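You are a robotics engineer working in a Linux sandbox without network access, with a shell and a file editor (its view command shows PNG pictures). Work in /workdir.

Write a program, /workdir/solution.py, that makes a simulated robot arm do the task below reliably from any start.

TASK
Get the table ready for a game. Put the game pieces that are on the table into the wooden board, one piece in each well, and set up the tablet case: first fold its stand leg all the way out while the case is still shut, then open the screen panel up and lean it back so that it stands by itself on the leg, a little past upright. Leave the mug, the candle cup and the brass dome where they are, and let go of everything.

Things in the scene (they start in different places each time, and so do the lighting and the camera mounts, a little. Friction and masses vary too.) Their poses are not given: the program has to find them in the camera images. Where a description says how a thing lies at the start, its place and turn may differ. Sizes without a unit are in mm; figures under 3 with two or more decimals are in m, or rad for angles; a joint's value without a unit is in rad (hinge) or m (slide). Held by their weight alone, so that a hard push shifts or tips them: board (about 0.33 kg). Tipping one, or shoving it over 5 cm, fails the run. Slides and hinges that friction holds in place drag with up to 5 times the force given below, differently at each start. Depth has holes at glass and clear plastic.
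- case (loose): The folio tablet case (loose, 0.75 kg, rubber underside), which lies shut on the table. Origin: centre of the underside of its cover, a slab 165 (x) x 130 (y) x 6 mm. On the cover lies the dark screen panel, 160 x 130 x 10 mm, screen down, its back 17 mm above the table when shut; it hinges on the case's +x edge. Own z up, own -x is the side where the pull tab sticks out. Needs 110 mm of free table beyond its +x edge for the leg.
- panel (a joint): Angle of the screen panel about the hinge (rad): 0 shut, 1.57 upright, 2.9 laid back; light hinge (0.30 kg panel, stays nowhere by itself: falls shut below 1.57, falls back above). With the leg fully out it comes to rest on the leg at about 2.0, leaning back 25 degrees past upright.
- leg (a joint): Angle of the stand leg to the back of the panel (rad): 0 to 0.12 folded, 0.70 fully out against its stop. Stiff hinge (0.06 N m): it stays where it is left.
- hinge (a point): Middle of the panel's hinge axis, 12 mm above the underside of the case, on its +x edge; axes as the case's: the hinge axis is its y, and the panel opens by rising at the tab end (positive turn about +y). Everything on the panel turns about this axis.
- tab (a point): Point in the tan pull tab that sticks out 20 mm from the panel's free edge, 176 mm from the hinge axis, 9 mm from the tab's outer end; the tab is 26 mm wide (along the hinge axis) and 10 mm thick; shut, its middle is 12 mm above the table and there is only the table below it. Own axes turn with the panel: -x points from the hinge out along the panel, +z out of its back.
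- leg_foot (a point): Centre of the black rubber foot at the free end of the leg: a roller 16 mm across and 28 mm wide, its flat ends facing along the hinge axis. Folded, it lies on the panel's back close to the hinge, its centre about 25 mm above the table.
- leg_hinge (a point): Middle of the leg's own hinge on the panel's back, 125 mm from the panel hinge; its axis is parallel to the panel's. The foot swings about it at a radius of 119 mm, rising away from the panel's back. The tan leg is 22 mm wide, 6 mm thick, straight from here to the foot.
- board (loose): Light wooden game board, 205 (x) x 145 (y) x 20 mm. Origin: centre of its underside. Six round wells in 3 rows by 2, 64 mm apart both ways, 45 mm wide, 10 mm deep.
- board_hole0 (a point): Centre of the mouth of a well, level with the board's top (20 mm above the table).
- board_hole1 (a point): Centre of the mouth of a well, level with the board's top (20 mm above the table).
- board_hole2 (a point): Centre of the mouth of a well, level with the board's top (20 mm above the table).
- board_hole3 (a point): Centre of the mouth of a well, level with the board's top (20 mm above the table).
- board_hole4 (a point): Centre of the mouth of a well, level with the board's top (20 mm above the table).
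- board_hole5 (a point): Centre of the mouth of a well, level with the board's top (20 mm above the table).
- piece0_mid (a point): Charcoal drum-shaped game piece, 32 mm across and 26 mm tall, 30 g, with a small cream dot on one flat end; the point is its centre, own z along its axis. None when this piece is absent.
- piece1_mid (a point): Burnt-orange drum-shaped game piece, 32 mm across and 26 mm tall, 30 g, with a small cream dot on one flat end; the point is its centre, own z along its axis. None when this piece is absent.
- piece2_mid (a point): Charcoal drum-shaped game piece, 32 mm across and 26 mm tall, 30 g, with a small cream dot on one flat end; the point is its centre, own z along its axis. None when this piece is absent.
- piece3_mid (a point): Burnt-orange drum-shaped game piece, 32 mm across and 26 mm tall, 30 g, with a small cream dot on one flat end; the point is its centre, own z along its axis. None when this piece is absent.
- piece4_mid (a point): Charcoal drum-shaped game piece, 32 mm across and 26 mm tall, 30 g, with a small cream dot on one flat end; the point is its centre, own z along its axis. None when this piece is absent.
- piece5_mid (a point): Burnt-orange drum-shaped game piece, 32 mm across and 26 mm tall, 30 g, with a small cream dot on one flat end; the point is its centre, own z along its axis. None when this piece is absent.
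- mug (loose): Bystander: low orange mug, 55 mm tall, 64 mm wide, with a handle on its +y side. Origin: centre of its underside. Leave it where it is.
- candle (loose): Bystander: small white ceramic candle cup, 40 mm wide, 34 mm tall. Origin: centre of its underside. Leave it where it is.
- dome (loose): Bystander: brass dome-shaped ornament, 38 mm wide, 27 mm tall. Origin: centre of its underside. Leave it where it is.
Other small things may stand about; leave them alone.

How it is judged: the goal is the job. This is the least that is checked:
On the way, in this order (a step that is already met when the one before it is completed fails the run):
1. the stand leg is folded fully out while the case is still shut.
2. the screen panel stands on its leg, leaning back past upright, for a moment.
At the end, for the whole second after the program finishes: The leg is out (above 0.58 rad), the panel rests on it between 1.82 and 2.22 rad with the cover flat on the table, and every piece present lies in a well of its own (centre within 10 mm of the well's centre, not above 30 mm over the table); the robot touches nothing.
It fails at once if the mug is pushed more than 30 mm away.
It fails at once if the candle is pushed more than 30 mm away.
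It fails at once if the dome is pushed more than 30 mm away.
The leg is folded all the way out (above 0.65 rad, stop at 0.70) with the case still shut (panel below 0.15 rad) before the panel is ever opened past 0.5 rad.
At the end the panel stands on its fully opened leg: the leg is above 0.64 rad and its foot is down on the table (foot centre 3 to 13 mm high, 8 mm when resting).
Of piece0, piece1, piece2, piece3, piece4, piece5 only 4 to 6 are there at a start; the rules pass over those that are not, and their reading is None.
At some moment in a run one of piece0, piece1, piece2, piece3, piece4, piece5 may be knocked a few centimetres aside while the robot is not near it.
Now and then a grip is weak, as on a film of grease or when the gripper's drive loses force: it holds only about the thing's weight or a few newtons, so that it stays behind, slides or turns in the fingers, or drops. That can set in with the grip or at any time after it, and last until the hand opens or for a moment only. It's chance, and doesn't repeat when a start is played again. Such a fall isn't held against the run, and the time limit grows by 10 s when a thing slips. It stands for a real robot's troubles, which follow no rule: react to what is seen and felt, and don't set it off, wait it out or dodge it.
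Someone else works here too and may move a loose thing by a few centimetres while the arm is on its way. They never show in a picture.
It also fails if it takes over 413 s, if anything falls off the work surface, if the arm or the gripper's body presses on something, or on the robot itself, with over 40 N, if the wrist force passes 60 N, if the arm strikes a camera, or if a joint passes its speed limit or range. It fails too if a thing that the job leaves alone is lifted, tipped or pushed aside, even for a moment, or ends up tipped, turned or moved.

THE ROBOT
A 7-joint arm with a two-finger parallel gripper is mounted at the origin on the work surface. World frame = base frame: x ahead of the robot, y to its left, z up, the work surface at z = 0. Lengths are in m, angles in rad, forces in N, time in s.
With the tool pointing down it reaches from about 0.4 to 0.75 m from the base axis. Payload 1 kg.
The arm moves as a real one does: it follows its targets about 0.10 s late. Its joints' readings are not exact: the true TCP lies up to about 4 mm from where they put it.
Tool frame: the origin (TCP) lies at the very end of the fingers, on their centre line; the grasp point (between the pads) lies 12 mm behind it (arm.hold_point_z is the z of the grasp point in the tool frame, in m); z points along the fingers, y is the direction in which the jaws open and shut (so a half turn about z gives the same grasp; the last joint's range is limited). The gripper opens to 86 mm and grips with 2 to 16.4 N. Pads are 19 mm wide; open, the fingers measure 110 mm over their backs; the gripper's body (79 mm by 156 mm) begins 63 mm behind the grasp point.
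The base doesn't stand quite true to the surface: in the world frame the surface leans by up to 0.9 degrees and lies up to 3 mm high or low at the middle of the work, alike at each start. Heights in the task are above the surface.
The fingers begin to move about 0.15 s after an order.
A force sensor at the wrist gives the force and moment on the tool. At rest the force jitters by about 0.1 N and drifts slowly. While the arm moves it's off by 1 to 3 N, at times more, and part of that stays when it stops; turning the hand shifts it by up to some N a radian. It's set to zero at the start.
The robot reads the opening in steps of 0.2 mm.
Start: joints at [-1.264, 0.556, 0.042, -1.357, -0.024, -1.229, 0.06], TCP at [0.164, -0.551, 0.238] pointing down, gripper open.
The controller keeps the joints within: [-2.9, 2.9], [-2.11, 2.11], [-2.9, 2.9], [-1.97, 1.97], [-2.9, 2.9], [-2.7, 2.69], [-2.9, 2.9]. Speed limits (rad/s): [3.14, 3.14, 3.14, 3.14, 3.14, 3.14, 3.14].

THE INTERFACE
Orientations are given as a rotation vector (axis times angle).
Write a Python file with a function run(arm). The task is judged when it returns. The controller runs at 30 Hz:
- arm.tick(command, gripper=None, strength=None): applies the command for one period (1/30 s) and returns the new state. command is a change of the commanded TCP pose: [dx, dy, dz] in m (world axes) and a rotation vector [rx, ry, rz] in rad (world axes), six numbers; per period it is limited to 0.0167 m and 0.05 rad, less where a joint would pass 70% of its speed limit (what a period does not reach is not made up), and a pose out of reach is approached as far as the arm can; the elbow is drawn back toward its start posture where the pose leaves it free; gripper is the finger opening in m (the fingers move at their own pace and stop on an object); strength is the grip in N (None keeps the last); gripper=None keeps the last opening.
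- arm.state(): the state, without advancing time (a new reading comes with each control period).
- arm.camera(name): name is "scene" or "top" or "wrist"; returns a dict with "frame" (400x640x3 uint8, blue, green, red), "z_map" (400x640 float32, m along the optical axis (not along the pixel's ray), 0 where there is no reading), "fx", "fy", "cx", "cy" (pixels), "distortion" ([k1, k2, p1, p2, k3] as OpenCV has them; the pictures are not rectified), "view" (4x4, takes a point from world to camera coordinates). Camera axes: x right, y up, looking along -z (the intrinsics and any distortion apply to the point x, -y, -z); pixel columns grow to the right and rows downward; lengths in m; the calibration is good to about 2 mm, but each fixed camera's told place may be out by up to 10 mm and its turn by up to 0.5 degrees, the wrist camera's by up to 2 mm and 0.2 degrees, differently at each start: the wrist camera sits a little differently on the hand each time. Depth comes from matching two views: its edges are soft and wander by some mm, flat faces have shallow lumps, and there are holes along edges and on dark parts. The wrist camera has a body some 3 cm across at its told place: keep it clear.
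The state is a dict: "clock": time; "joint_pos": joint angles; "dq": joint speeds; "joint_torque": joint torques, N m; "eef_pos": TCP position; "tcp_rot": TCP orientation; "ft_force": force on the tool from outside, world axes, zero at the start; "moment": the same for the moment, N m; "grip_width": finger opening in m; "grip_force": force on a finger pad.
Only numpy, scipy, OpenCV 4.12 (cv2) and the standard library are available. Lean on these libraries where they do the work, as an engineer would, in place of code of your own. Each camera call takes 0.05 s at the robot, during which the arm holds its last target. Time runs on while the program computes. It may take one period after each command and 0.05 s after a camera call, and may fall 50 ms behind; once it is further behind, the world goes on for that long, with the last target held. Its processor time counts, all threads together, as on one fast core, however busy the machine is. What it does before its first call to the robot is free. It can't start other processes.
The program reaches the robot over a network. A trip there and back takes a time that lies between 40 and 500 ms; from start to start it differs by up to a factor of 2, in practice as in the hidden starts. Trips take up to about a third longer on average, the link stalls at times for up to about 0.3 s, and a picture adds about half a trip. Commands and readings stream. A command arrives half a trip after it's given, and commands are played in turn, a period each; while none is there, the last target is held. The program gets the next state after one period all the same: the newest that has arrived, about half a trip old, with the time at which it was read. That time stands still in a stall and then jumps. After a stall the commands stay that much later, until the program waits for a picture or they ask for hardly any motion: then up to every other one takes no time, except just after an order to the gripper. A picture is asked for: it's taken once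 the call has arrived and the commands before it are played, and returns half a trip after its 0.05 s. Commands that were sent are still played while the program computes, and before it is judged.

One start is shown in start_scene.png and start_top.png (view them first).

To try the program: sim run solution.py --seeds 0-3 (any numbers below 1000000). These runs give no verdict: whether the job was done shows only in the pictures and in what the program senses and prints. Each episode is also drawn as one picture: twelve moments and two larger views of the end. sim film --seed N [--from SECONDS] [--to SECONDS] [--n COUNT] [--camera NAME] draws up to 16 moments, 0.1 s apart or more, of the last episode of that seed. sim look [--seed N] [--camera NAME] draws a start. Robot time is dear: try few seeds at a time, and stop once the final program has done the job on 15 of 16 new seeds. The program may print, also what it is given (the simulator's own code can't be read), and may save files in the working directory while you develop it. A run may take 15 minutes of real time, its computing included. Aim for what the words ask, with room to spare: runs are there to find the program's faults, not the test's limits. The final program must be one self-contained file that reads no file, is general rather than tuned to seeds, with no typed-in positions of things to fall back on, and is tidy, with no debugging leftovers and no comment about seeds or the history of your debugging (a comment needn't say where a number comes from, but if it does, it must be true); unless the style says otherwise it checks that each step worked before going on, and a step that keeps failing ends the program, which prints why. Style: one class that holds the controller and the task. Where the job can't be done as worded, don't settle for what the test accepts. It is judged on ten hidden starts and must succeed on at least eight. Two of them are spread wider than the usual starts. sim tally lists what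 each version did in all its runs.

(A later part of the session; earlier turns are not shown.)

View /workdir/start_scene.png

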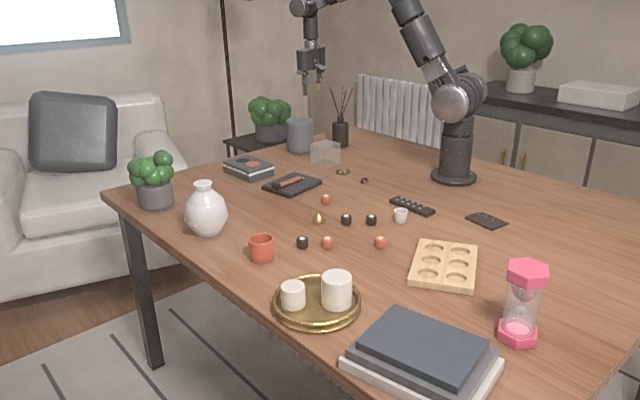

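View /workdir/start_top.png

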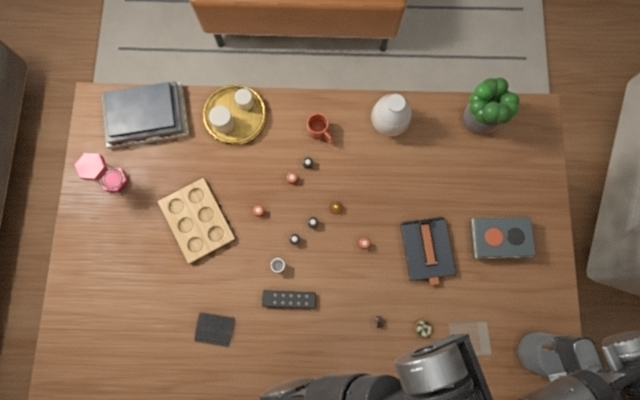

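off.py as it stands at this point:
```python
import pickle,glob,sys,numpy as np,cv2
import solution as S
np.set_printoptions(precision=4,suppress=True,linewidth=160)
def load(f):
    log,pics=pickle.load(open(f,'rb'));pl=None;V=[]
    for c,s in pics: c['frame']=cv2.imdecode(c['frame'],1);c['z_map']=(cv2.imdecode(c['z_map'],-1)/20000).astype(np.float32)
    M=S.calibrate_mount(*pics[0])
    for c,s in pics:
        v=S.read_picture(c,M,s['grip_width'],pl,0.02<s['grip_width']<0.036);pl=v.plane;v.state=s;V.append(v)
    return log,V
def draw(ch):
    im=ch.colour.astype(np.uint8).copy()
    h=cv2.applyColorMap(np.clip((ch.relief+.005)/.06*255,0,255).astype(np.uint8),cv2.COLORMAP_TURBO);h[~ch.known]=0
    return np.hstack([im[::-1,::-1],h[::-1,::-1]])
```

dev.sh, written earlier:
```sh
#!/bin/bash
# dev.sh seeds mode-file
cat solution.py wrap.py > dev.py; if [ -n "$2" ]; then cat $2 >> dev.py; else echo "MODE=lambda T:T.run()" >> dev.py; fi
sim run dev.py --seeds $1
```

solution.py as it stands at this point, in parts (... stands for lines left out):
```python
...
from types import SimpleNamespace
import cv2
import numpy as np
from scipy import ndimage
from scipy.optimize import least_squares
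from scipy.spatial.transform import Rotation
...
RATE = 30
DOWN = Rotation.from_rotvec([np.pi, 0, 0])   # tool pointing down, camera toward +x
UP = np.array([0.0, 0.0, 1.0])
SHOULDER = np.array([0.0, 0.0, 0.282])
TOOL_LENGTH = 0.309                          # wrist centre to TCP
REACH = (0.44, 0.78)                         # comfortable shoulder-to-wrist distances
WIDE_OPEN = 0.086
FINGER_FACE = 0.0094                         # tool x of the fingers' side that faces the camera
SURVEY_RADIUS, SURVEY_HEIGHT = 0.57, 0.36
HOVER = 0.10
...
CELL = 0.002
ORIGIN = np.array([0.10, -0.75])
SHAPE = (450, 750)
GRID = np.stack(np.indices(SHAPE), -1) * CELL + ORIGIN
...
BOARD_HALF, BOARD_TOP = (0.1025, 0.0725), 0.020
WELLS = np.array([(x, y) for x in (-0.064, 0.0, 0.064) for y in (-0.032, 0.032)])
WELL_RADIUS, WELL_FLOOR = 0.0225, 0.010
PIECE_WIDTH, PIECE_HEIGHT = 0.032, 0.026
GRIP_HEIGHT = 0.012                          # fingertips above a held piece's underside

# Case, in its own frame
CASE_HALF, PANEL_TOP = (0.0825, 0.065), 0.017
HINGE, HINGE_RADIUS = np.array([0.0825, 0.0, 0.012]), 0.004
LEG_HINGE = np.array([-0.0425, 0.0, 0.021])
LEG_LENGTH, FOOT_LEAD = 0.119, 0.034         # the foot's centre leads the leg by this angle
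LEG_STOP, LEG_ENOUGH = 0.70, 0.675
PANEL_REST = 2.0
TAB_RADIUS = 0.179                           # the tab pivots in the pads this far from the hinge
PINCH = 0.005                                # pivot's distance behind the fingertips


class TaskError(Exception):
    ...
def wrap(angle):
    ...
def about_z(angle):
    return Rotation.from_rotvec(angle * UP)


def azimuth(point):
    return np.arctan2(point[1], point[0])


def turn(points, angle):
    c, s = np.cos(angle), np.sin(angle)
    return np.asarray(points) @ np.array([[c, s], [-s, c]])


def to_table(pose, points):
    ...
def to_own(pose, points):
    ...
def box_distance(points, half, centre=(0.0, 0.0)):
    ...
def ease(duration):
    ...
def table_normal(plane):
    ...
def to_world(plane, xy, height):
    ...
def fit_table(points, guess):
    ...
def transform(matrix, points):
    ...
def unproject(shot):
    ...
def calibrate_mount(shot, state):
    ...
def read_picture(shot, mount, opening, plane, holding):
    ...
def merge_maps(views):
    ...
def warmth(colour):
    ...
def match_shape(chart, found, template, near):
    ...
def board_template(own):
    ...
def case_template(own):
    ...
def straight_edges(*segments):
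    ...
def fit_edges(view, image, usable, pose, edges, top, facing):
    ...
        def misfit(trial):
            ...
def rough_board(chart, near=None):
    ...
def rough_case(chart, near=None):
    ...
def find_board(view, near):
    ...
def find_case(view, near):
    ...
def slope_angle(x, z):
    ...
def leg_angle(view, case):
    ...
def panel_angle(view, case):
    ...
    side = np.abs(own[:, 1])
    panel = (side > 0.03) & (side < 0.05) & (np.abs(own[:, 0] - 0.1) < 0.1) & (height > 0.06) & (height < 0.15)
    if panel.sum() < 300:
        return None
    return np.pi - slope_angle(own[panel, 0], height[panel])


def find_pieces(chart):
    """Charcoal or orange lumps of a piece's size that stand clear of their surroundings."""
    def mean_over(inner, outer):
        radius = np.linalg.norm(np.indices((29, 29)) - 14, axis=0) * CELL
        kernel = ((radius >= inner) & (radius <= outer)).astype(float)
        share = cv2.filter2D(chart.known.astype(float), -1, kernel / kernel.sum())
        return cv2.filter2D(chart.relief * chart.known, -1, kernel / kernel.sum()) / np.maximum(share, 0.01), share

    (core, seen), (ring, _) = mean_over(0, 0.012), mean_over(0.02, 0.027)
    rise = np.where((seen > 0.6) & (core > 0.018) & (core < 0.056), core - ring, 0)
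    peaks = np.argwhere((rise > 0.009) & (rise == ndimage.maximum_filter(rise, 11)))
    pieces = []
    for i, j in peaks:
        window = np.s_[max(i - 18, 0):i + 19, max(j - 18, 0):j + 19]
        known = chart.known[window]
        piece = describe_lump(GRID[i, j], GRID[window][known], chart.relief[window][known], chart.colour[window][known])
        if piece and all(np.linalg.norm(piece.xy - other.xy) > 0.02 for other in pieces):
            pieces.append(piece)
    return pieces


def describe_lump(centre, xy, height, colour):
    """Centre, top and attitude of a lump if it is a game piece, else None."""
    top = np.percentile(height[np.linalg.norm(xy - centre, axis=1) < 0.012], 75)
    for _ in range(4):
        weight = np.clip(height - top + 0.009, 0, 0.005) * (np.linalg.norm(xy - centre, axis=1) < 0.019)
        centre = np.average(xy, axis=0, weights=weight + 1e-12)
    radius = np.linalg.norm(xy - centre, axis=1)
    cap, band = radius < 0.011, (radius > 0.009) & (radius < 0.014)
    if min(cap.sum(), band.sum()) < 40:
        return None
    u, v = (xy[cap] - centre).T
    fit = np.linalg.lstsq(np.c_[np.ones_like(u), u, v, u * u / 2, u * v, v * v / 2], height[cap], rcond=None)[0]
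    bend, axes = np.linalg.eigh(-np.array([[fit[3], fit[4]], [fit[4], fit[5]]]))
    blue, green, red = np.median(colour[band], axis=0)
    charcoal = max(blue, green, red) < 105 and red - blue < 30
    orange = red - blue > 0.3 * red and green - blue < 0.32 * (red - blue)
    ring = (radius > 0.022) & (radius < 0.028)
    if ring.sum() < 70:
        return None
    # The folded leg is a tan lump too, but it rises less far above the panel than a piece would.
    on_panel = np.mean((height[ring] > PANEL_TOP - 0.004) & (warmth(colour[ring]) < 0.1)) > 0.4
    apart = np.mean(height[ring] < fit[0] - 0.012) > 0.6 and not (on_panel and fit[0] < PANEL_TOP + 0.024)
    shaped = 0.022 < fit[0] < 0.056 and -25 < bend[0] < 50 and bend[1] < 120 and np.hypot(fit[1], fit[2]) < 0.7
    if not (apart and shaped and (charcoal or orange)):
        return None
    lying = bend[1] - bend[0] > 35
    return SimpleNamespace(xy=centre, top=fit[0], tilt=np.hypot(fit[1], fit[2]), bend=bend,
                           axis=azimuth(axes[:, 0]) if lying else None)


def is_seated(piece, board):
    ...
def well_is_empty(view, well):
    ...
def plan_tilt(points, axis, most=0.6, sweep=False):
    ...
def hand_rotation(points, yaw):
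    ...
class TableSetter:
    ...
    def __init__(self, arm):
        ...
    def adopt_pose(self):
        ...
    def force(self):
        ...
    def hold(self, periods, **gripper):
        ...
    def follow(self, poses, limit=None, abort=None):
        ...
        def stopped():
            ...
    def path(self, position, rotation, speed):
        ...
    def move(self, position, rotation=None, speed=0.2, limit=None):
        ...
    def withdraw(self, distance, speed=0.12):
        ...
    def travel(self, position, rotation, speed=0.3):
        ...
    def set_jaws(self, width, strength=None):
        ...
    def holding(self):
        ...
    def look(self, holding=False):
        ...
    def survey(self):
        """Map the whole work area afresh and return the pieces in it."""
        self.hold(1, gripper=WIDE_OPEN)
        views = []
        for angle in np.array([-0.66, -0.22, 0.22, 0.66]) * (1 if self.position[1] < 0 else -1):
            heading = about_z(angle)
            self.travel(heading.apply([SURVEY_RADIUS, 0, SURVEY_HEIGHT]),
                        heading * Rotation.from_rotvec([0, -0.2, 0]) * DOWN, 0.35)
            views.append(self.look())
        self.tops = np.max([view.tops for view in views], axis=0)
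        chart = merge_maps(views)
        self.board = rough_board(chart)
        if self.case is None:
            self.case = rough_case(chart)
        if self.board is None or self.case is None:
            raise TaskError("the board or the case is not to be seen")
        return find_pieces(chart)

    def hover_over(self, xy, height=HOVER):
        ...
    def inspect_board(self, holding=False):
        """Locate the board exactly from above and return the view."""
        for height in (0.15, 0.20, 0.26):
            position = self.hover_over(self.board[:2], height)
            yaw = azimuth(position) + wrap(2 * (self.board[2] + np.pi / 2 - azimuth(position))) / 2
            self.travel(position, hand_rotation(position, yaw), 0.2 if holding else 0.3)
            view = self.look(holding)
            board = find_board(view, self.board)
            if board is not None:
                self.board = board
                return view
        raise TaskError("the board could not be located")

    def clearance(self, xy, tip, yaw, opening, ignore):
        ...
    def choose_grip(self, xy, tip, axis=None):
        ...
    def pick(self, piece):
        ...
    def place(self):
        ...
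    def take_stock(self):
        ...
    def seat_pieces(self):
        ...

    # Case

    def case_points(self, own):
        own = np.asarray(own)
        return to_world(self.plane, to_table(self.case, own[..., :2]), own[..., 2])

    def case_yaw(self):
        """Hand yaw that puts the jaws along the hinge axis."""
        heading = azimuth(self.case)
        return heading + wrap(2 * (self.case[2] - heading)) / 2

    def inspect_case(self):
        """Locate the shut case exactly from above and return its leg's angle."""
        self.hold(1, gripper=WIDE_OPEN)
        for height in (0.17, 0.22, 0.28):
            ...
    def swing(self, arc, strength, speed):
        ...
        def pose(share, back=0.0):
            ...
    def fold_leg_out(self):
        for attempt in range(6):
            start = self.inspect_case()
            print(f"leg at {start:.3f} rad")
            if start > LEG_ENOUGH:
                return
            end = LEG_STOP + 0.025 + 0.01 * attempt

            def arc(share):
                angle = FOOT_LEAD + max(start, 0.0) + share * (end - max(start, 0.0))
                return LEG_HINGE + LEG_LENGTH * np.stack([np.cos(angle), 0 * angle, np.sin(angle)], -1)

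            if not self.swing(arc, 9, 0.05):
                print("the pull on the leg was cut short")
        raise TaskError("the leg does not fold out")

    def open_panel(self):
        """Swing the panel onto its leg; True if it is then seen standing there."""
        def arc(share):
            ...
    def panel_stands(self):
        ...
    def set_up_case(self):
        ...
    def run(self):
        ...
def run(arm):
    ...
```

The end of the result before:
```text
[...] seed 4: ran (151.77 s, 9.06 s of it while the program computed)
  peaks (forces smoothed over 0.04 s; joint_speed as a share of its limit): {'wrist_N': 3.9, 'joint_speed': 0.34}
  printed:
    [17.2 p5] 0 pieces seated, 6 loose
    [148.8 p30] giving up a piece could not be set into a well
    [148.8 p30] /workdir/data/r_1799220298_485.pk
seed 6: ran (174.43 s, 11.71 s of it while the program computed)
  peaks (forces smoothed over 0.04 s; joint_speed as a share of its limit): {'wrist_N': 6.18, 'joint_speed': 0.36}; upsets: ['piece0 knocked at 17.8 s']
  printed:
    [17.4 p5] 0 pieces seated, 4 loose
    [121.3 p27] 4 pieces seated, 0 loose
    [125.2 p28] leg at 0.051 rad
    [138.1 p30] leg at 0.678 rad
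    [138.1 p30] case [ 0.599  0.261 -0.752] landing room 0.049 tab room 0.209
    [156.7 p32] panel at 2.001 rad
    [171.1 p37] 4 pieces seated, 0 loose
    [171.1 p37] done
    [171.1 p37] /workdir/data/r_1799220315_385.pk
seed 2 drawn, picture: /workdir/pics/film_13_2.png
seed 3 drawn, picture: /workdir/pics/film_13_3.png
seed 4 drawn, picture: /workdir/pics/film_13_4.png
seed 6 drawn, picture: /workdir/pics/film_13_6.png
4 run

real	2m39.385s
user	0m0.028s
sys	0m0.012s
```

```bash
cd /workdir; cat > a7.py <<'E'
from off import *
log,V=load('data/r_1799220298_485.pk')
near=np.array([.4583,-.3606,2.612])
for i in range(24,len(V)):
    v=V[i];b=S.find_board(v,near);print(i,v.state['clock'],v.state['eef_pos'],S.rough_board(v,near),b, b is not None and [(int((k:=v.known&(np.linalg.norm(S.GRID-w,axis=-1)<.018)).sum()),bool(S.well_is_empty(v,w))) for w in S.to_table(b,S.WELLS)])
cv2.imwrite('m.png',np.vstack([np.hstack([V[i].shot['frame'],V[i+1].shot['frame']]) for i in (-6,-4,-2)]))
E
python3 a7.py
cat > a8.py <<'E'
from off import *
for f in sys.argv[1:]:
    log,_=pickle.load(open(f,'rb'));print(f)
    # gripping intervals
    g=[i for i,l in enumerate(log) if l[1]==0.0]
    for i in g[-2:]:
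        j=next(k for k in range(i+1,len(log)) if log[k][1] is not None);f0=log[i][2]['ft_force']
        print(' grip at',log[i][2]['clock'],'err',(log[i][2]['eef_pos']-log[i][3])*1000)
        for k in list(range(i,j,15))+[j,j+8,j+16]:
            s=log[k][2];print('  ',round(s['clock'],1),s['eef_pos'],(s['ft_force']-f0).round(1),round(s['grip_width'],4),round(s['grip_force'],1))
E
python3 a8.py data/r_1799220315_385.pk data/r_1799220332_542.pk
```

View /workdir/m.png

```text
24 123.175 [ 0.4628 -0.3595  0.1529] [ 0.46  -0.362  2.612] [ 0.4597 -0.3602  2.612 ] [(256, False), (254, False), (45, False), (255, False), (254, True), (255, False)]
25 126.8417 [ 0.4203 -0.2997  0.0662] [ 0.46  -0.362  2.612] [ 0.4595 -0.3606  2.6124] [(0, False), (0, False), (256, True), (254, False), (106, True), (251, False)]
26 134.1167 [0.6043 0.0801 0.0995] None None False
27 136.4667 [0.6025 0.0803 0.046 ] None None False
28 145.7417 [ 0.4627 -0.3599  0.1532] [ 0.46  -0.362  2.612] [ 0.4595 -0.3603  2.6097] [(255, False), (255, False), (58, False), (253, False), (248, False), (251, False)]
29 147.6667 [ 0.462  -0.3604  0.152 ] [ 0.46  -0.362  2.612] [ 0.4595 -0.3603  2.614 ] [(256, False), (254, False), (49, False), (254, False), (245, False), (250, False)]
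30 149.3667 [ 0.4619 -0.3603  0.152 ] [ 0.46  -0.362  2.612] [ 0.4595 -0.3603  2.6109] [(256, False), (254, False), (50, False), (255, False), (242, False), (251, False)]
data/r_1799220315_385.pk
 grip at 131.3417 err [-0.1866 -0.2673  0.5734]
   131.3 [0.6534 0.2124 0.0274] [0. 0. 0.] 0.042 0.0
   131.8 [0.6534 0.2123 0.0267] [-0.2 -0.  -0.1] 0.042 0.0
   132.3 [0.654  0.2128 0.0268] [ 0.7  1.  -0.4] 0.0278 9.0
   132.9 [0.654  0.2128 0.0269] [ 1.4  1.5 -1.1] 0.0278 9.0
   133.3 [0.6526 0.2118 0.0274] [ 3.4  1.7 -1.3] 0.0278 9.0
   133.8 [0.6487 0.214  0.0477] [ 0.7  1.1 -2.1] 0.0278 9.0
   134.3 [0.6429 0.2206 0.0708] [-2.2  0.1 -3.3] 0.0278 9.0
   134.8 [0.6383 0.2303 0.091 ] [-2.2  0.6 -3.2] 0.0276 9.0
   135.3 [0.6338 0.2338 0.0978] [ 1.5  0.5 -4.4] 0.0276 9.0
   135.7 [0.6319 0.233  0.0988] [ 1.4 -0.4 -4.6] 0.0276 9.0
   135.9 [0.6318 0.2331 0.099 ] [ 1.4 -0.8 -4.1] 0.0276 9.0
   136.2 [0.6317 0.2332 0.099 ] [ 1.4 -1.2 -4. ] 0.0276 9.0
 grip at 144.5917 err [-0.2782  0.2077  0.4315]
   144.6 [0.529  0.3274 0.0095] [0. 0. 0.] 0.042 0.0
   145.1 [0.5292 0.3272 0.0089] [ 0.1 -0.1  0.1] 0.042 0.0
   145.6 [0.5294 0.3273 0.0089] [ 1.2 -0.3 -0.6] 0.0258 16.0
   146.1 [0.5294 0.3273 0.0089] [ 0.8 -0.2  1.1] 0.0258 16.0
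   146.6 [0.5294 0.3273 0.0089] [ 3.3  0.6 -0.8] 0.0258 16.0
   147.1 [0.5272 0.3264 0.0144] [ 3.4  0.3 -2.9] 0.0258 16.0
   147.6 [0.5283 0.3258 0.0317] [ 1.2 -1.9 -3.2] 0.0258 16.0
   148.1 [0.5334 0.3235 0.0559] [-2.1 -0.1 -2.6] 0.0258 16.0
   148.6 [0.5419 0.3167 0.0833] [-2.1 -0.3 -2.9] 0.0258 16.0
   149.1 [0.5553 0.3049 0.1125] [-2.  -0.8 -1.8] 0.0256 16.0
   149.5 [0.5723 0.2893 0.1382] [-1.7 -0.9 -2.2] 0.0256 16.0
   150.1 [0.5977 0.2663 0.1636] [-0.1 -1.4 -6.5] 0.0256 16.0
   150.6 [0.623  0.2452 0.1805] [-1.8  0.7  1.6] 0.0256 16.0
   151.1 [0.651  0.2189 0.1865] [-0.2  1.4  4.6] 0.0256 16.0
   151.6 [0.673  0.1979 0.1854] [2.5 2.6 3.8] 0.0256 16.0
   152.1 [0.6909 0.1787 0.1806] [2.2 1.8 1.7] 0.0256 16.0
   152.6 [0.7045 0.1653 0.1745] [ 1.4  0.9 -0.5] 0.0256 16.0
   153.1 [0.7118 0.1581 0.1702] [-0.9  0.2 -2.2] 0.0256 16.0
   153.3 [0.7138 0.1572 0.1694] [-1.6  0.5 -3.5] 0.0256 16.0
   153.7 [0.7143 0.1572 0.1693] [-1.8  0.8 -4.4] 0.0256 16.0
   154.0 [0.7145 0.1571 0.1693] [-1.4  1.1 -4.8] 0.0256 16.0
data/r_1799220332_542.pk
 grip at 151.625 err [-0.0318  0.2134  0.1596]
   151.6 [ 0.3436 -0.2189  0.0365] [0. 0. 0.] 0.042 0.0
   152.1 [ 0.3435 -0.219   0.0362] [ 0.  -0.   0.1] 0.042 0.0
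   152.6 [ 0.3438 -0.2192  0.0362] [ 0.5 -0.9 -0.5] 0.0278 9.0
   153.1 [ 0.3438 -0.2192  0.0362] [ 0.7 -0.2  0.9] 0.0278 9.0
   153.6 [ 0.3445 -0.2176  0.0462] [ 2.3  2.  -3.1] 0.0278 9.0
   154.1 [ 0.348  -0.2124  0.0682] [ 0.6 -1.  -2.4] 0.0278 9.0
   154.6 [ 0.3543 -0.2016  0.0883] [ 0.5 -1.4 -1.9] 0.0278 9.0
   155.1 [ 0.3608 -0.1932  0.1003] [-2.2 -0.7 -1.2] 0.0278 9.0
   155.4 [ 0.3637 -0.1921  0.1022] [-1.6 -1.5 -3.5] 0.0278 9.0
   155.7 [ 0.3637 -0.1921  0.1022] [-1.9 -1.5 -3.7] 0.0278 9.0
   156.0 [ 0.3653 -0.1919  0.1025] [ 0.  -0.2  0. ] 0.0308 0.0
 grip at 166.5083 err [ 0.3854 -0.2951  0.6126]
   166.5 [ 0.4458 -0.0774  0.0098] [0. 0. 0.] 0.042 0.0
   167.0 [ 0.4459 -0.0774  0.0097] [-0.1 -0.   0.2] 0.042 0.0
   167.5 [ 0.4459 -0.0774  0.0097] [ 0.1 -0.2  0.2] 0.0258 16.0
   168.0 [ 0.4459 -0.0774  0.0097] [ 0.1 -0.2  0.2] 0.0258 16.0
   168.5 [ 0.4452 -0.077   0.0125] [ 1.9 -1.6 -2.1] 0.0258 16.0
   169.0 [ 0.4437 -0.0771  0.0274] [ 0.8  0.3 -2.5] 0.0258 16.0
   169.5 [ 0.4428 -0.0807  0.0488] [-0.6  0.4 -2.9] 0.0258 16.0
   170.0 [ 0.4395 -0.0869  0.0758] [-1.3 -1.9 -3.3] 0.0258 16.0
   170.5 [ 0.4325 -0.0971  0.1025] [-2.2 -0.  -3.3] 0.0258 16.0
   171.0 [ 0.4203 -0.115   0.1318] [-1.   1.6 -2.1] 0.0258 16.0
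   171.5 [ 0.4035 -0.139   0.1576] [-2.1  1.7 -2.3] 0.0258 16.0
   172.0 [ 0.3856 -0.1644  0.1755] [-1.4  0.6 -2.7] 0.0258 16.0
   172.5 [ 0.3635 -0.1951  0.1877] [-0.6  1.4 -3. ] 0.0258 16.0
   173.0 [ 0.3437 -0.2236  0.1915] [-0.   0.7 -5.1] 0.0258 16.0
   173.5 [ 0.3277 -0.2469  0.1918] [ 0.4  0.7 -5.1] 0.0258 16.0
   174.0 [ 0.3138 -0.2656  0.1873] [-2.5  0.4  8.6] 0.0258 16.0
   174.5 [ 0.3039 -0.2792  0.1827] [-3.7 -0.9  9.7] 0.0258 16.1
   175.0 [ 0.3    -0.2845  0.1805] [-3.8 -1.1  9.7] 0.0258 16.1
   175.5 [ 0.2999 -0.2848  0.1804] [-3.7 -1.   9.8] 0.0258 16.1
   176.0 [ 0.2998 -0.2848  0.1804] [-3.9 -1.   9.8] 0.0258 16.1
   176.1 [ 0.2998 -0.2848  0.1804] [-3.8 -1.1  9.7] 0.0258 16.1
   176.4 [ 0.2998 -0.2848  0.1804] [-3.8 -1.2  9.8] 0.0258 16.1
   176.6 [ 0.2999 -0.2848  0.1804] [-3.6 -1.2  9.7] 0.0258 16.1
```

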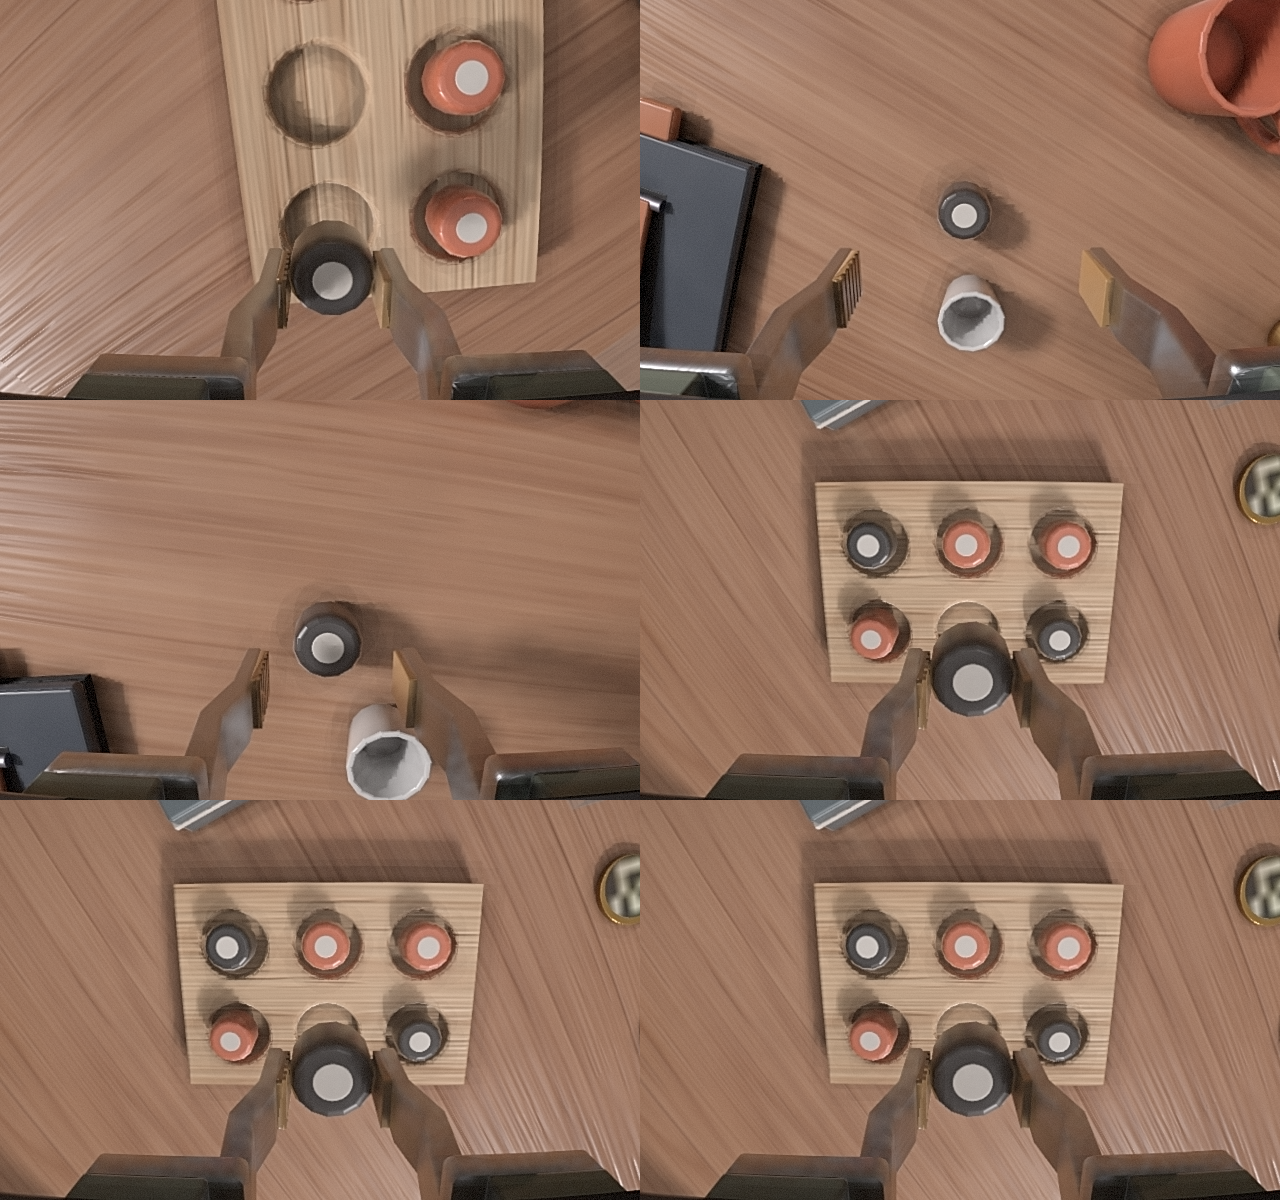

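```bash
cd /workdir; python3 - <<'E'
s=open('solution.py').read()
def rep(a,b):
    global s
    assert s.count(a)==1,(s.count(a),a)
    s=s.replace(a,b)
rep('''            position = self.hover_over(self.board[:2], height)
            yaw = azimuth(position) + wrap(2 * (self.board[2] + np.pi / 2 - azimuth(position))) / 2
''','''            yaw = nearest_yaw(self.board[2] + np.pi / 2, self.board)
            # The hand stays back a little, so that a held piece hides no well.
            position = self.hover_over(self.board[:2] - turn([0.03, 0.0], yaw), height)
''')
rep('''    def case_yaw(self):
        """Hand yaw that puts the jaws along the hinge axis."""
        heading = azimuth(self.case)
        return heading + wrap(2 * (self.case[2] - heading)) / 2
''','''    def case_yaw(self):
        """Hand yaw that puts the jaws along the hinge axis."""
        return nearest_yaw(self.case[2], self.case)
''')
rep('''def turn(points''','''def nearest_yaw(yaw, place):
    """The yaw or its half turn, whichever twists the hand less at a place."""
    return azimuth(place) + wrap(2 * (yaw - azimuth(place))) / 2


def turn(points''')
rep("0.70, 0.675","0.70, 0.685")
rep("LEG_STOP + 0.025 + 0.01 * attempt","LEG_STOP + 0.035 + 0.005 * attempt")
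rep("self.swing(arc, 9, 0.05)","self.swing(arc, 12, 0.05)")
open('solution.py','w').write(s)
E
cat > a9.py <<'E'
from off import *
import re
src=open('solution.py').read().replace("    if not (apart and shaped and","    REC.append((charcoal,orange,apart,shaped,max(blue,green,red),red-blue,(red-blue)/red,(green-blue)/(red-blue+1e-6),fit[0]*1000,*bend,np.hypot(fit[1],fit[2]),*centre))\n    if not (apart and shaped and")
G={'REC':[]};exec(src,G)
np.set_printoptions(precision=2)
for f in sys.argv[1:]:
    log,V=load(f);G['REC'].clear()
    for v in [S.merge_maps(V[1:5])]+V[5:]: G['find_pieces'](v)
    A=np.array(G['REC'],float);print(f)
    ok=(A[:,2]*A[:,3])>0
    for n,k in (('char',ok&(A[:,0]>0)),('orng',ok&(A[:,1]>0)&(A[:,0]==0)),('shape only',ok&(A[:,0]+A[:,1]==0)),('colour only, low',~ok&(A[:,0]+A[:,1]>0)&(A[:,8]<30)&(A[:,8]>22))):
        if k.any():print(' ',n,k.sum(),'\n    ',A[k,4:].min(0),'\n    ',A[k,4:].max(0))
    k=(A[:,7]>.33)&(A[:,6]>.3)&(A[:,8]>22)&(A[:,8]<30)
    if k.any():print('  dome',k.sum(),A[k,4:].min(0),A[k,4:].max(0))
E
python3 a9.py data/r_*
```

```bash
cd /workdir; mv data/r_* old/; time ./dev.sh 4,7,8,9
```

```text
data/r_1799220298_485.pk
  char 27 
     [74.94 -9.11 -0.1  -0.23 26.2  -1.14  0.31  0.    0.38 -0.55] 
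     [103.86  13.71   0.17   0.37  46.21  48.56 103.06   0.17   0.6    0.08]
  orng 36 
     [161.1   81.14   0.44   0.21  26.28  -1.33   6.01   0.     0.39  -0.39] 
     [205.4   97.95   0.51   0.26  36.68  14.02  31.21   0.05   0.67  -0.04]
  shape only 1 
     [105.12  12.7    0.12   0.13  26.38   8.02  18.58   0.05   0.48   0.07] 
     [105.12  12.7    0.12   0.13  26.38   8.02  18.58   0.05   0.48   0.07]
  colour only, low 3 
     [ 68.67  14.3    0.18   0.29  22.6   18.88 203.56   0.14   0.47  -0.03] 
     [104.13  25.94   0.38   0.42  27.9   54.47 352.7    0.44   0.57   0.07]
  dome 6 [ 68.67  25.94   0.32   0.33  22.83  35.28 109.04   0.01   0.56  -0.18] [153.9   73.79   0.57   0.5   27.59 107.78 352.7    0.44   0.64   0.04]
data/r_1799220315_385.pk
  char 45 
     [52.74  3.19  0.04  0.1  26.07  1.35  9.91  0.    0.41 -0.22] 
     [88.   10.5   0.18  0.43 36.87 23.67 43.61  0.11  0.62  0.08]
  orng 13 
     [173.44  72.81   0.33   0.2   26.31   1.77   4.78   0.     0.42  -0.12] 
     [222.7   94.76   0.53   0.23  36.79  20.7   28.1    0.06   0.66   0.16]
  shape only 1 
     [161.75   8.42   0.05   0.24  26.23  10.69  25.23   0.1    0.47   0.08] 
     [161.75   8.42   0.05   0.24  26.23  10.69  25.23   0.1    0.47   0.08]
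  colour only, low 4 
     [  89.5    49.5     0.55    0.28   23.09 -156.26  287.93    0.31    0.81   -0.02] 
     [ 99.    55.43   0.57   0.31  29.59 -53.72 559.23   1.03   0.82  -0.02]
  dome 19 [102.33  40.67   0.33   0.35  23.55 -30.91 -25.42   0.     0.59   0.03] [154.25  77.67   0.63   0.58  28.49 105.06 444.87   2.83   0.78   0.43]
data/r_1799220322_12.pk
  char 25 
     [68.    2.58  0.03  0.08 26.38 -4.88  7.91  0.    0.41 -0.17] 
     [96.   24.6   0.36  0.48 36.76 24.03 54.75  0.09  0.54  0.14]
  orng 32 
     [146.69  72.12   0.43   0.21  26.32   1.96   6.6    0.     0.48  -0.17] 
     [211.33 105.08   0.53   0.24  36.99  20.86  30.33   0.06   0.69  -0.04]
  shape only 1 
     [127.39   5.76   0.05  -0.01  26.49   7.33   9.82   0.01   0.53   0.14] 
     [127.39   5.76   0.05  -0.01  26.49   7.33   9.82   0.01   0.53   0.14]
  colour only, low 1 
     [ 144.75   69.79    0.48    0.27   27.64 -138.41  290.66    0.21    0.75   -0.04] 
     [ 144.75   69.79    0.48    0.27   27.64 -138.41  290.66    0.21    0.75   -0.04]
  dome 23 [  68.     24.6     0.36    0.36   23.28 -215.33   54.75    0.02    0.51   -0.04] [187.36  94.18   0.59   0.49  28.49 119.91 733.35   0.66   0.76   0.23]
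data/r_1799220332_542.pk
  char 37 
     [53.39  1.94  0.03  0.07 26.32  3.41  7.61  0.    0.37 -0.14] 
     [83.21  8.    0.11  0.45 36.97 17.26 40.03  0.09  0.7   0.26]
  orng 30 
     [171.    72.75   0.34   0.21  26.23   2.29   8.09   0.     0.43   0.02] 
     [212.25 100.08   0.53   0.23  36.86  19.27  27.8    0.06   0.69   0.28]
  shape only 2 
     [121.17   8.33   0.07   0.38  36.93  18.61  27.62   0.01   0.5    0.21] 
     [121.75   8.75   0.07   0.46  37.21  24.8   31.85   0.04   0.5    0.21]
  colour only, low 1 
     [ 60.69  15.3    0.25   0.35  28.85  68.15 380.96   0.26   0.66  -0.08] 
     [ 60.69  15.3    0.25   0.35  28.85  68.15 380.96   0.26   0.66  -0.08]
  dome 9 [  92.94   41.69    0.34    0.39   24.8  -112.49  107.96    0.01    0.42    0.04] [126.33  72.67   0.59   0.5   27.   102.63 305.97   0.7    0.56   0.05]
```

```text
seed 4: ran (220.2 s, 13.47 s of it while the program computed)
  peaks (forces smoothed over 0.04 s; joint_speed as a share of its limit): {'wrist_N': 8.5, 'joint_speed': 0.36}
  printed:
    [16.9 p5] 0 pieces seated, 6 loose
    [167.4 p34] 6 pieces seated, 0 loose
    [171.9 p35] leg at 0.113 rad
    [183.7 p37] leg at 0.689 rad
    [183.7 p37] case [ 0.468  0.247 -2.933] landing room 0.059 tab room 0.171
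    [204.6 p40] panel at 1.995 rad
    [217.0 p45] 6 pieces seated, 0 loose
    [217.0 p45] done
    [217.0 p45] /workdir/data/r_1799220586_485.pk
seed 7: ran (228.03 s, 13.76 s of it while the program computed)
  peaks (forces smoothed over 0.04 s; joint_speed as a share of its limit): {'wrist_N': 5.24, 'joint_speed': 0.37}; upsets: ['piece2 knocked at 30.6 s']
  printed:
    [16.1 p5] 0 pieces seated, 6 loose
    [172.4 p35] 6 pieces seated, 0 loose
    [176.6 p36] leg at 0.075 rad
    [189.1 p38] leg at 0.696 rad
    [189.1 p38] case [ 0.582 -0.195 -2.38 ] landing room 0.059 tab room 0.103
    [210.1 p41] panel at 2.004 rad
    [224.5 p46] 6 pieces seated, 0 loose
    [224.5 p46] done
    [224.5 p46] /workdir/data/r_1799220591_78.pk
seed 8: ran (165.56 s, 11.86 s of it while the program computed)
  peaks (forces smoothed over 0.04 s; joint_speed as a share of its limit): {'wrist_N': 6.03, 'joint_speed': 0.35}; upsets: ['piece4 knocked at 14.0 s', 'case was moved 16 mm at 61.4 s']
  printed:
    [16.7 p5] 0 pieces seated, 4 loose
    [115.8 p27] 4 pieces seated, 0 loose
    [119.5 p28] leg at 0.047 rad
    [131.4 p30] leg at 0.690 rad
    [131.4 p30] case [ 0.421  0.209 -0.849] landing room 0.067 tab room 0.204
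    [149.0 p32] panel at 2.004 rad
    [162.5 p37] 4 pieces seated, 0 loose
    [162.5 p37] done
    [162.5 p37] /workdir/data/r_1799220548_189.pk
seed 9: ran (170.61 s, 11.61 s of it while the program computed)
  peaks (forces smoothed over 0.04 s; joint_speed as a share of its limit): {'wrist_N': 5.6, 'joint_speed': 0.35}; upsets: ['piece4 knocked at 35.2 s', 'case was moved 22 mm at 70.8 s']
  printed:
    [15.4 p5] 0 pieces seated, 4 loose
    [119.5 p27] 4 pieces seated, 0 loose
    [124.9 p28] leg at 0.072 rad
    [136.5 p30] leg at 0.701 rad
    [136.5 p30] case [ 0.585 -0.208  0.718] landing room 0.07 tab room 0.004
    [153.9 p32] panel at 1.990 rad
    [167.7 p37] 4 pieces seated, 0 loose
    [167.7 p37] done
    [167.7 p37] /workdir/data/r_1799220553_369.pk
seed 4 drawn, picture: /workdir/pics/film_17_4.png
seed 7 drawn, picture: /workdir/pics/film_17_7.png
seed 8 drawn, picture: /workdir/pics/film_17_8.png
seed 9 drawn, picture: /workdir/pics/film_17_9.png
4 run

real	3m8.738s
user	0m0.026s
sys	0m0.012s
```

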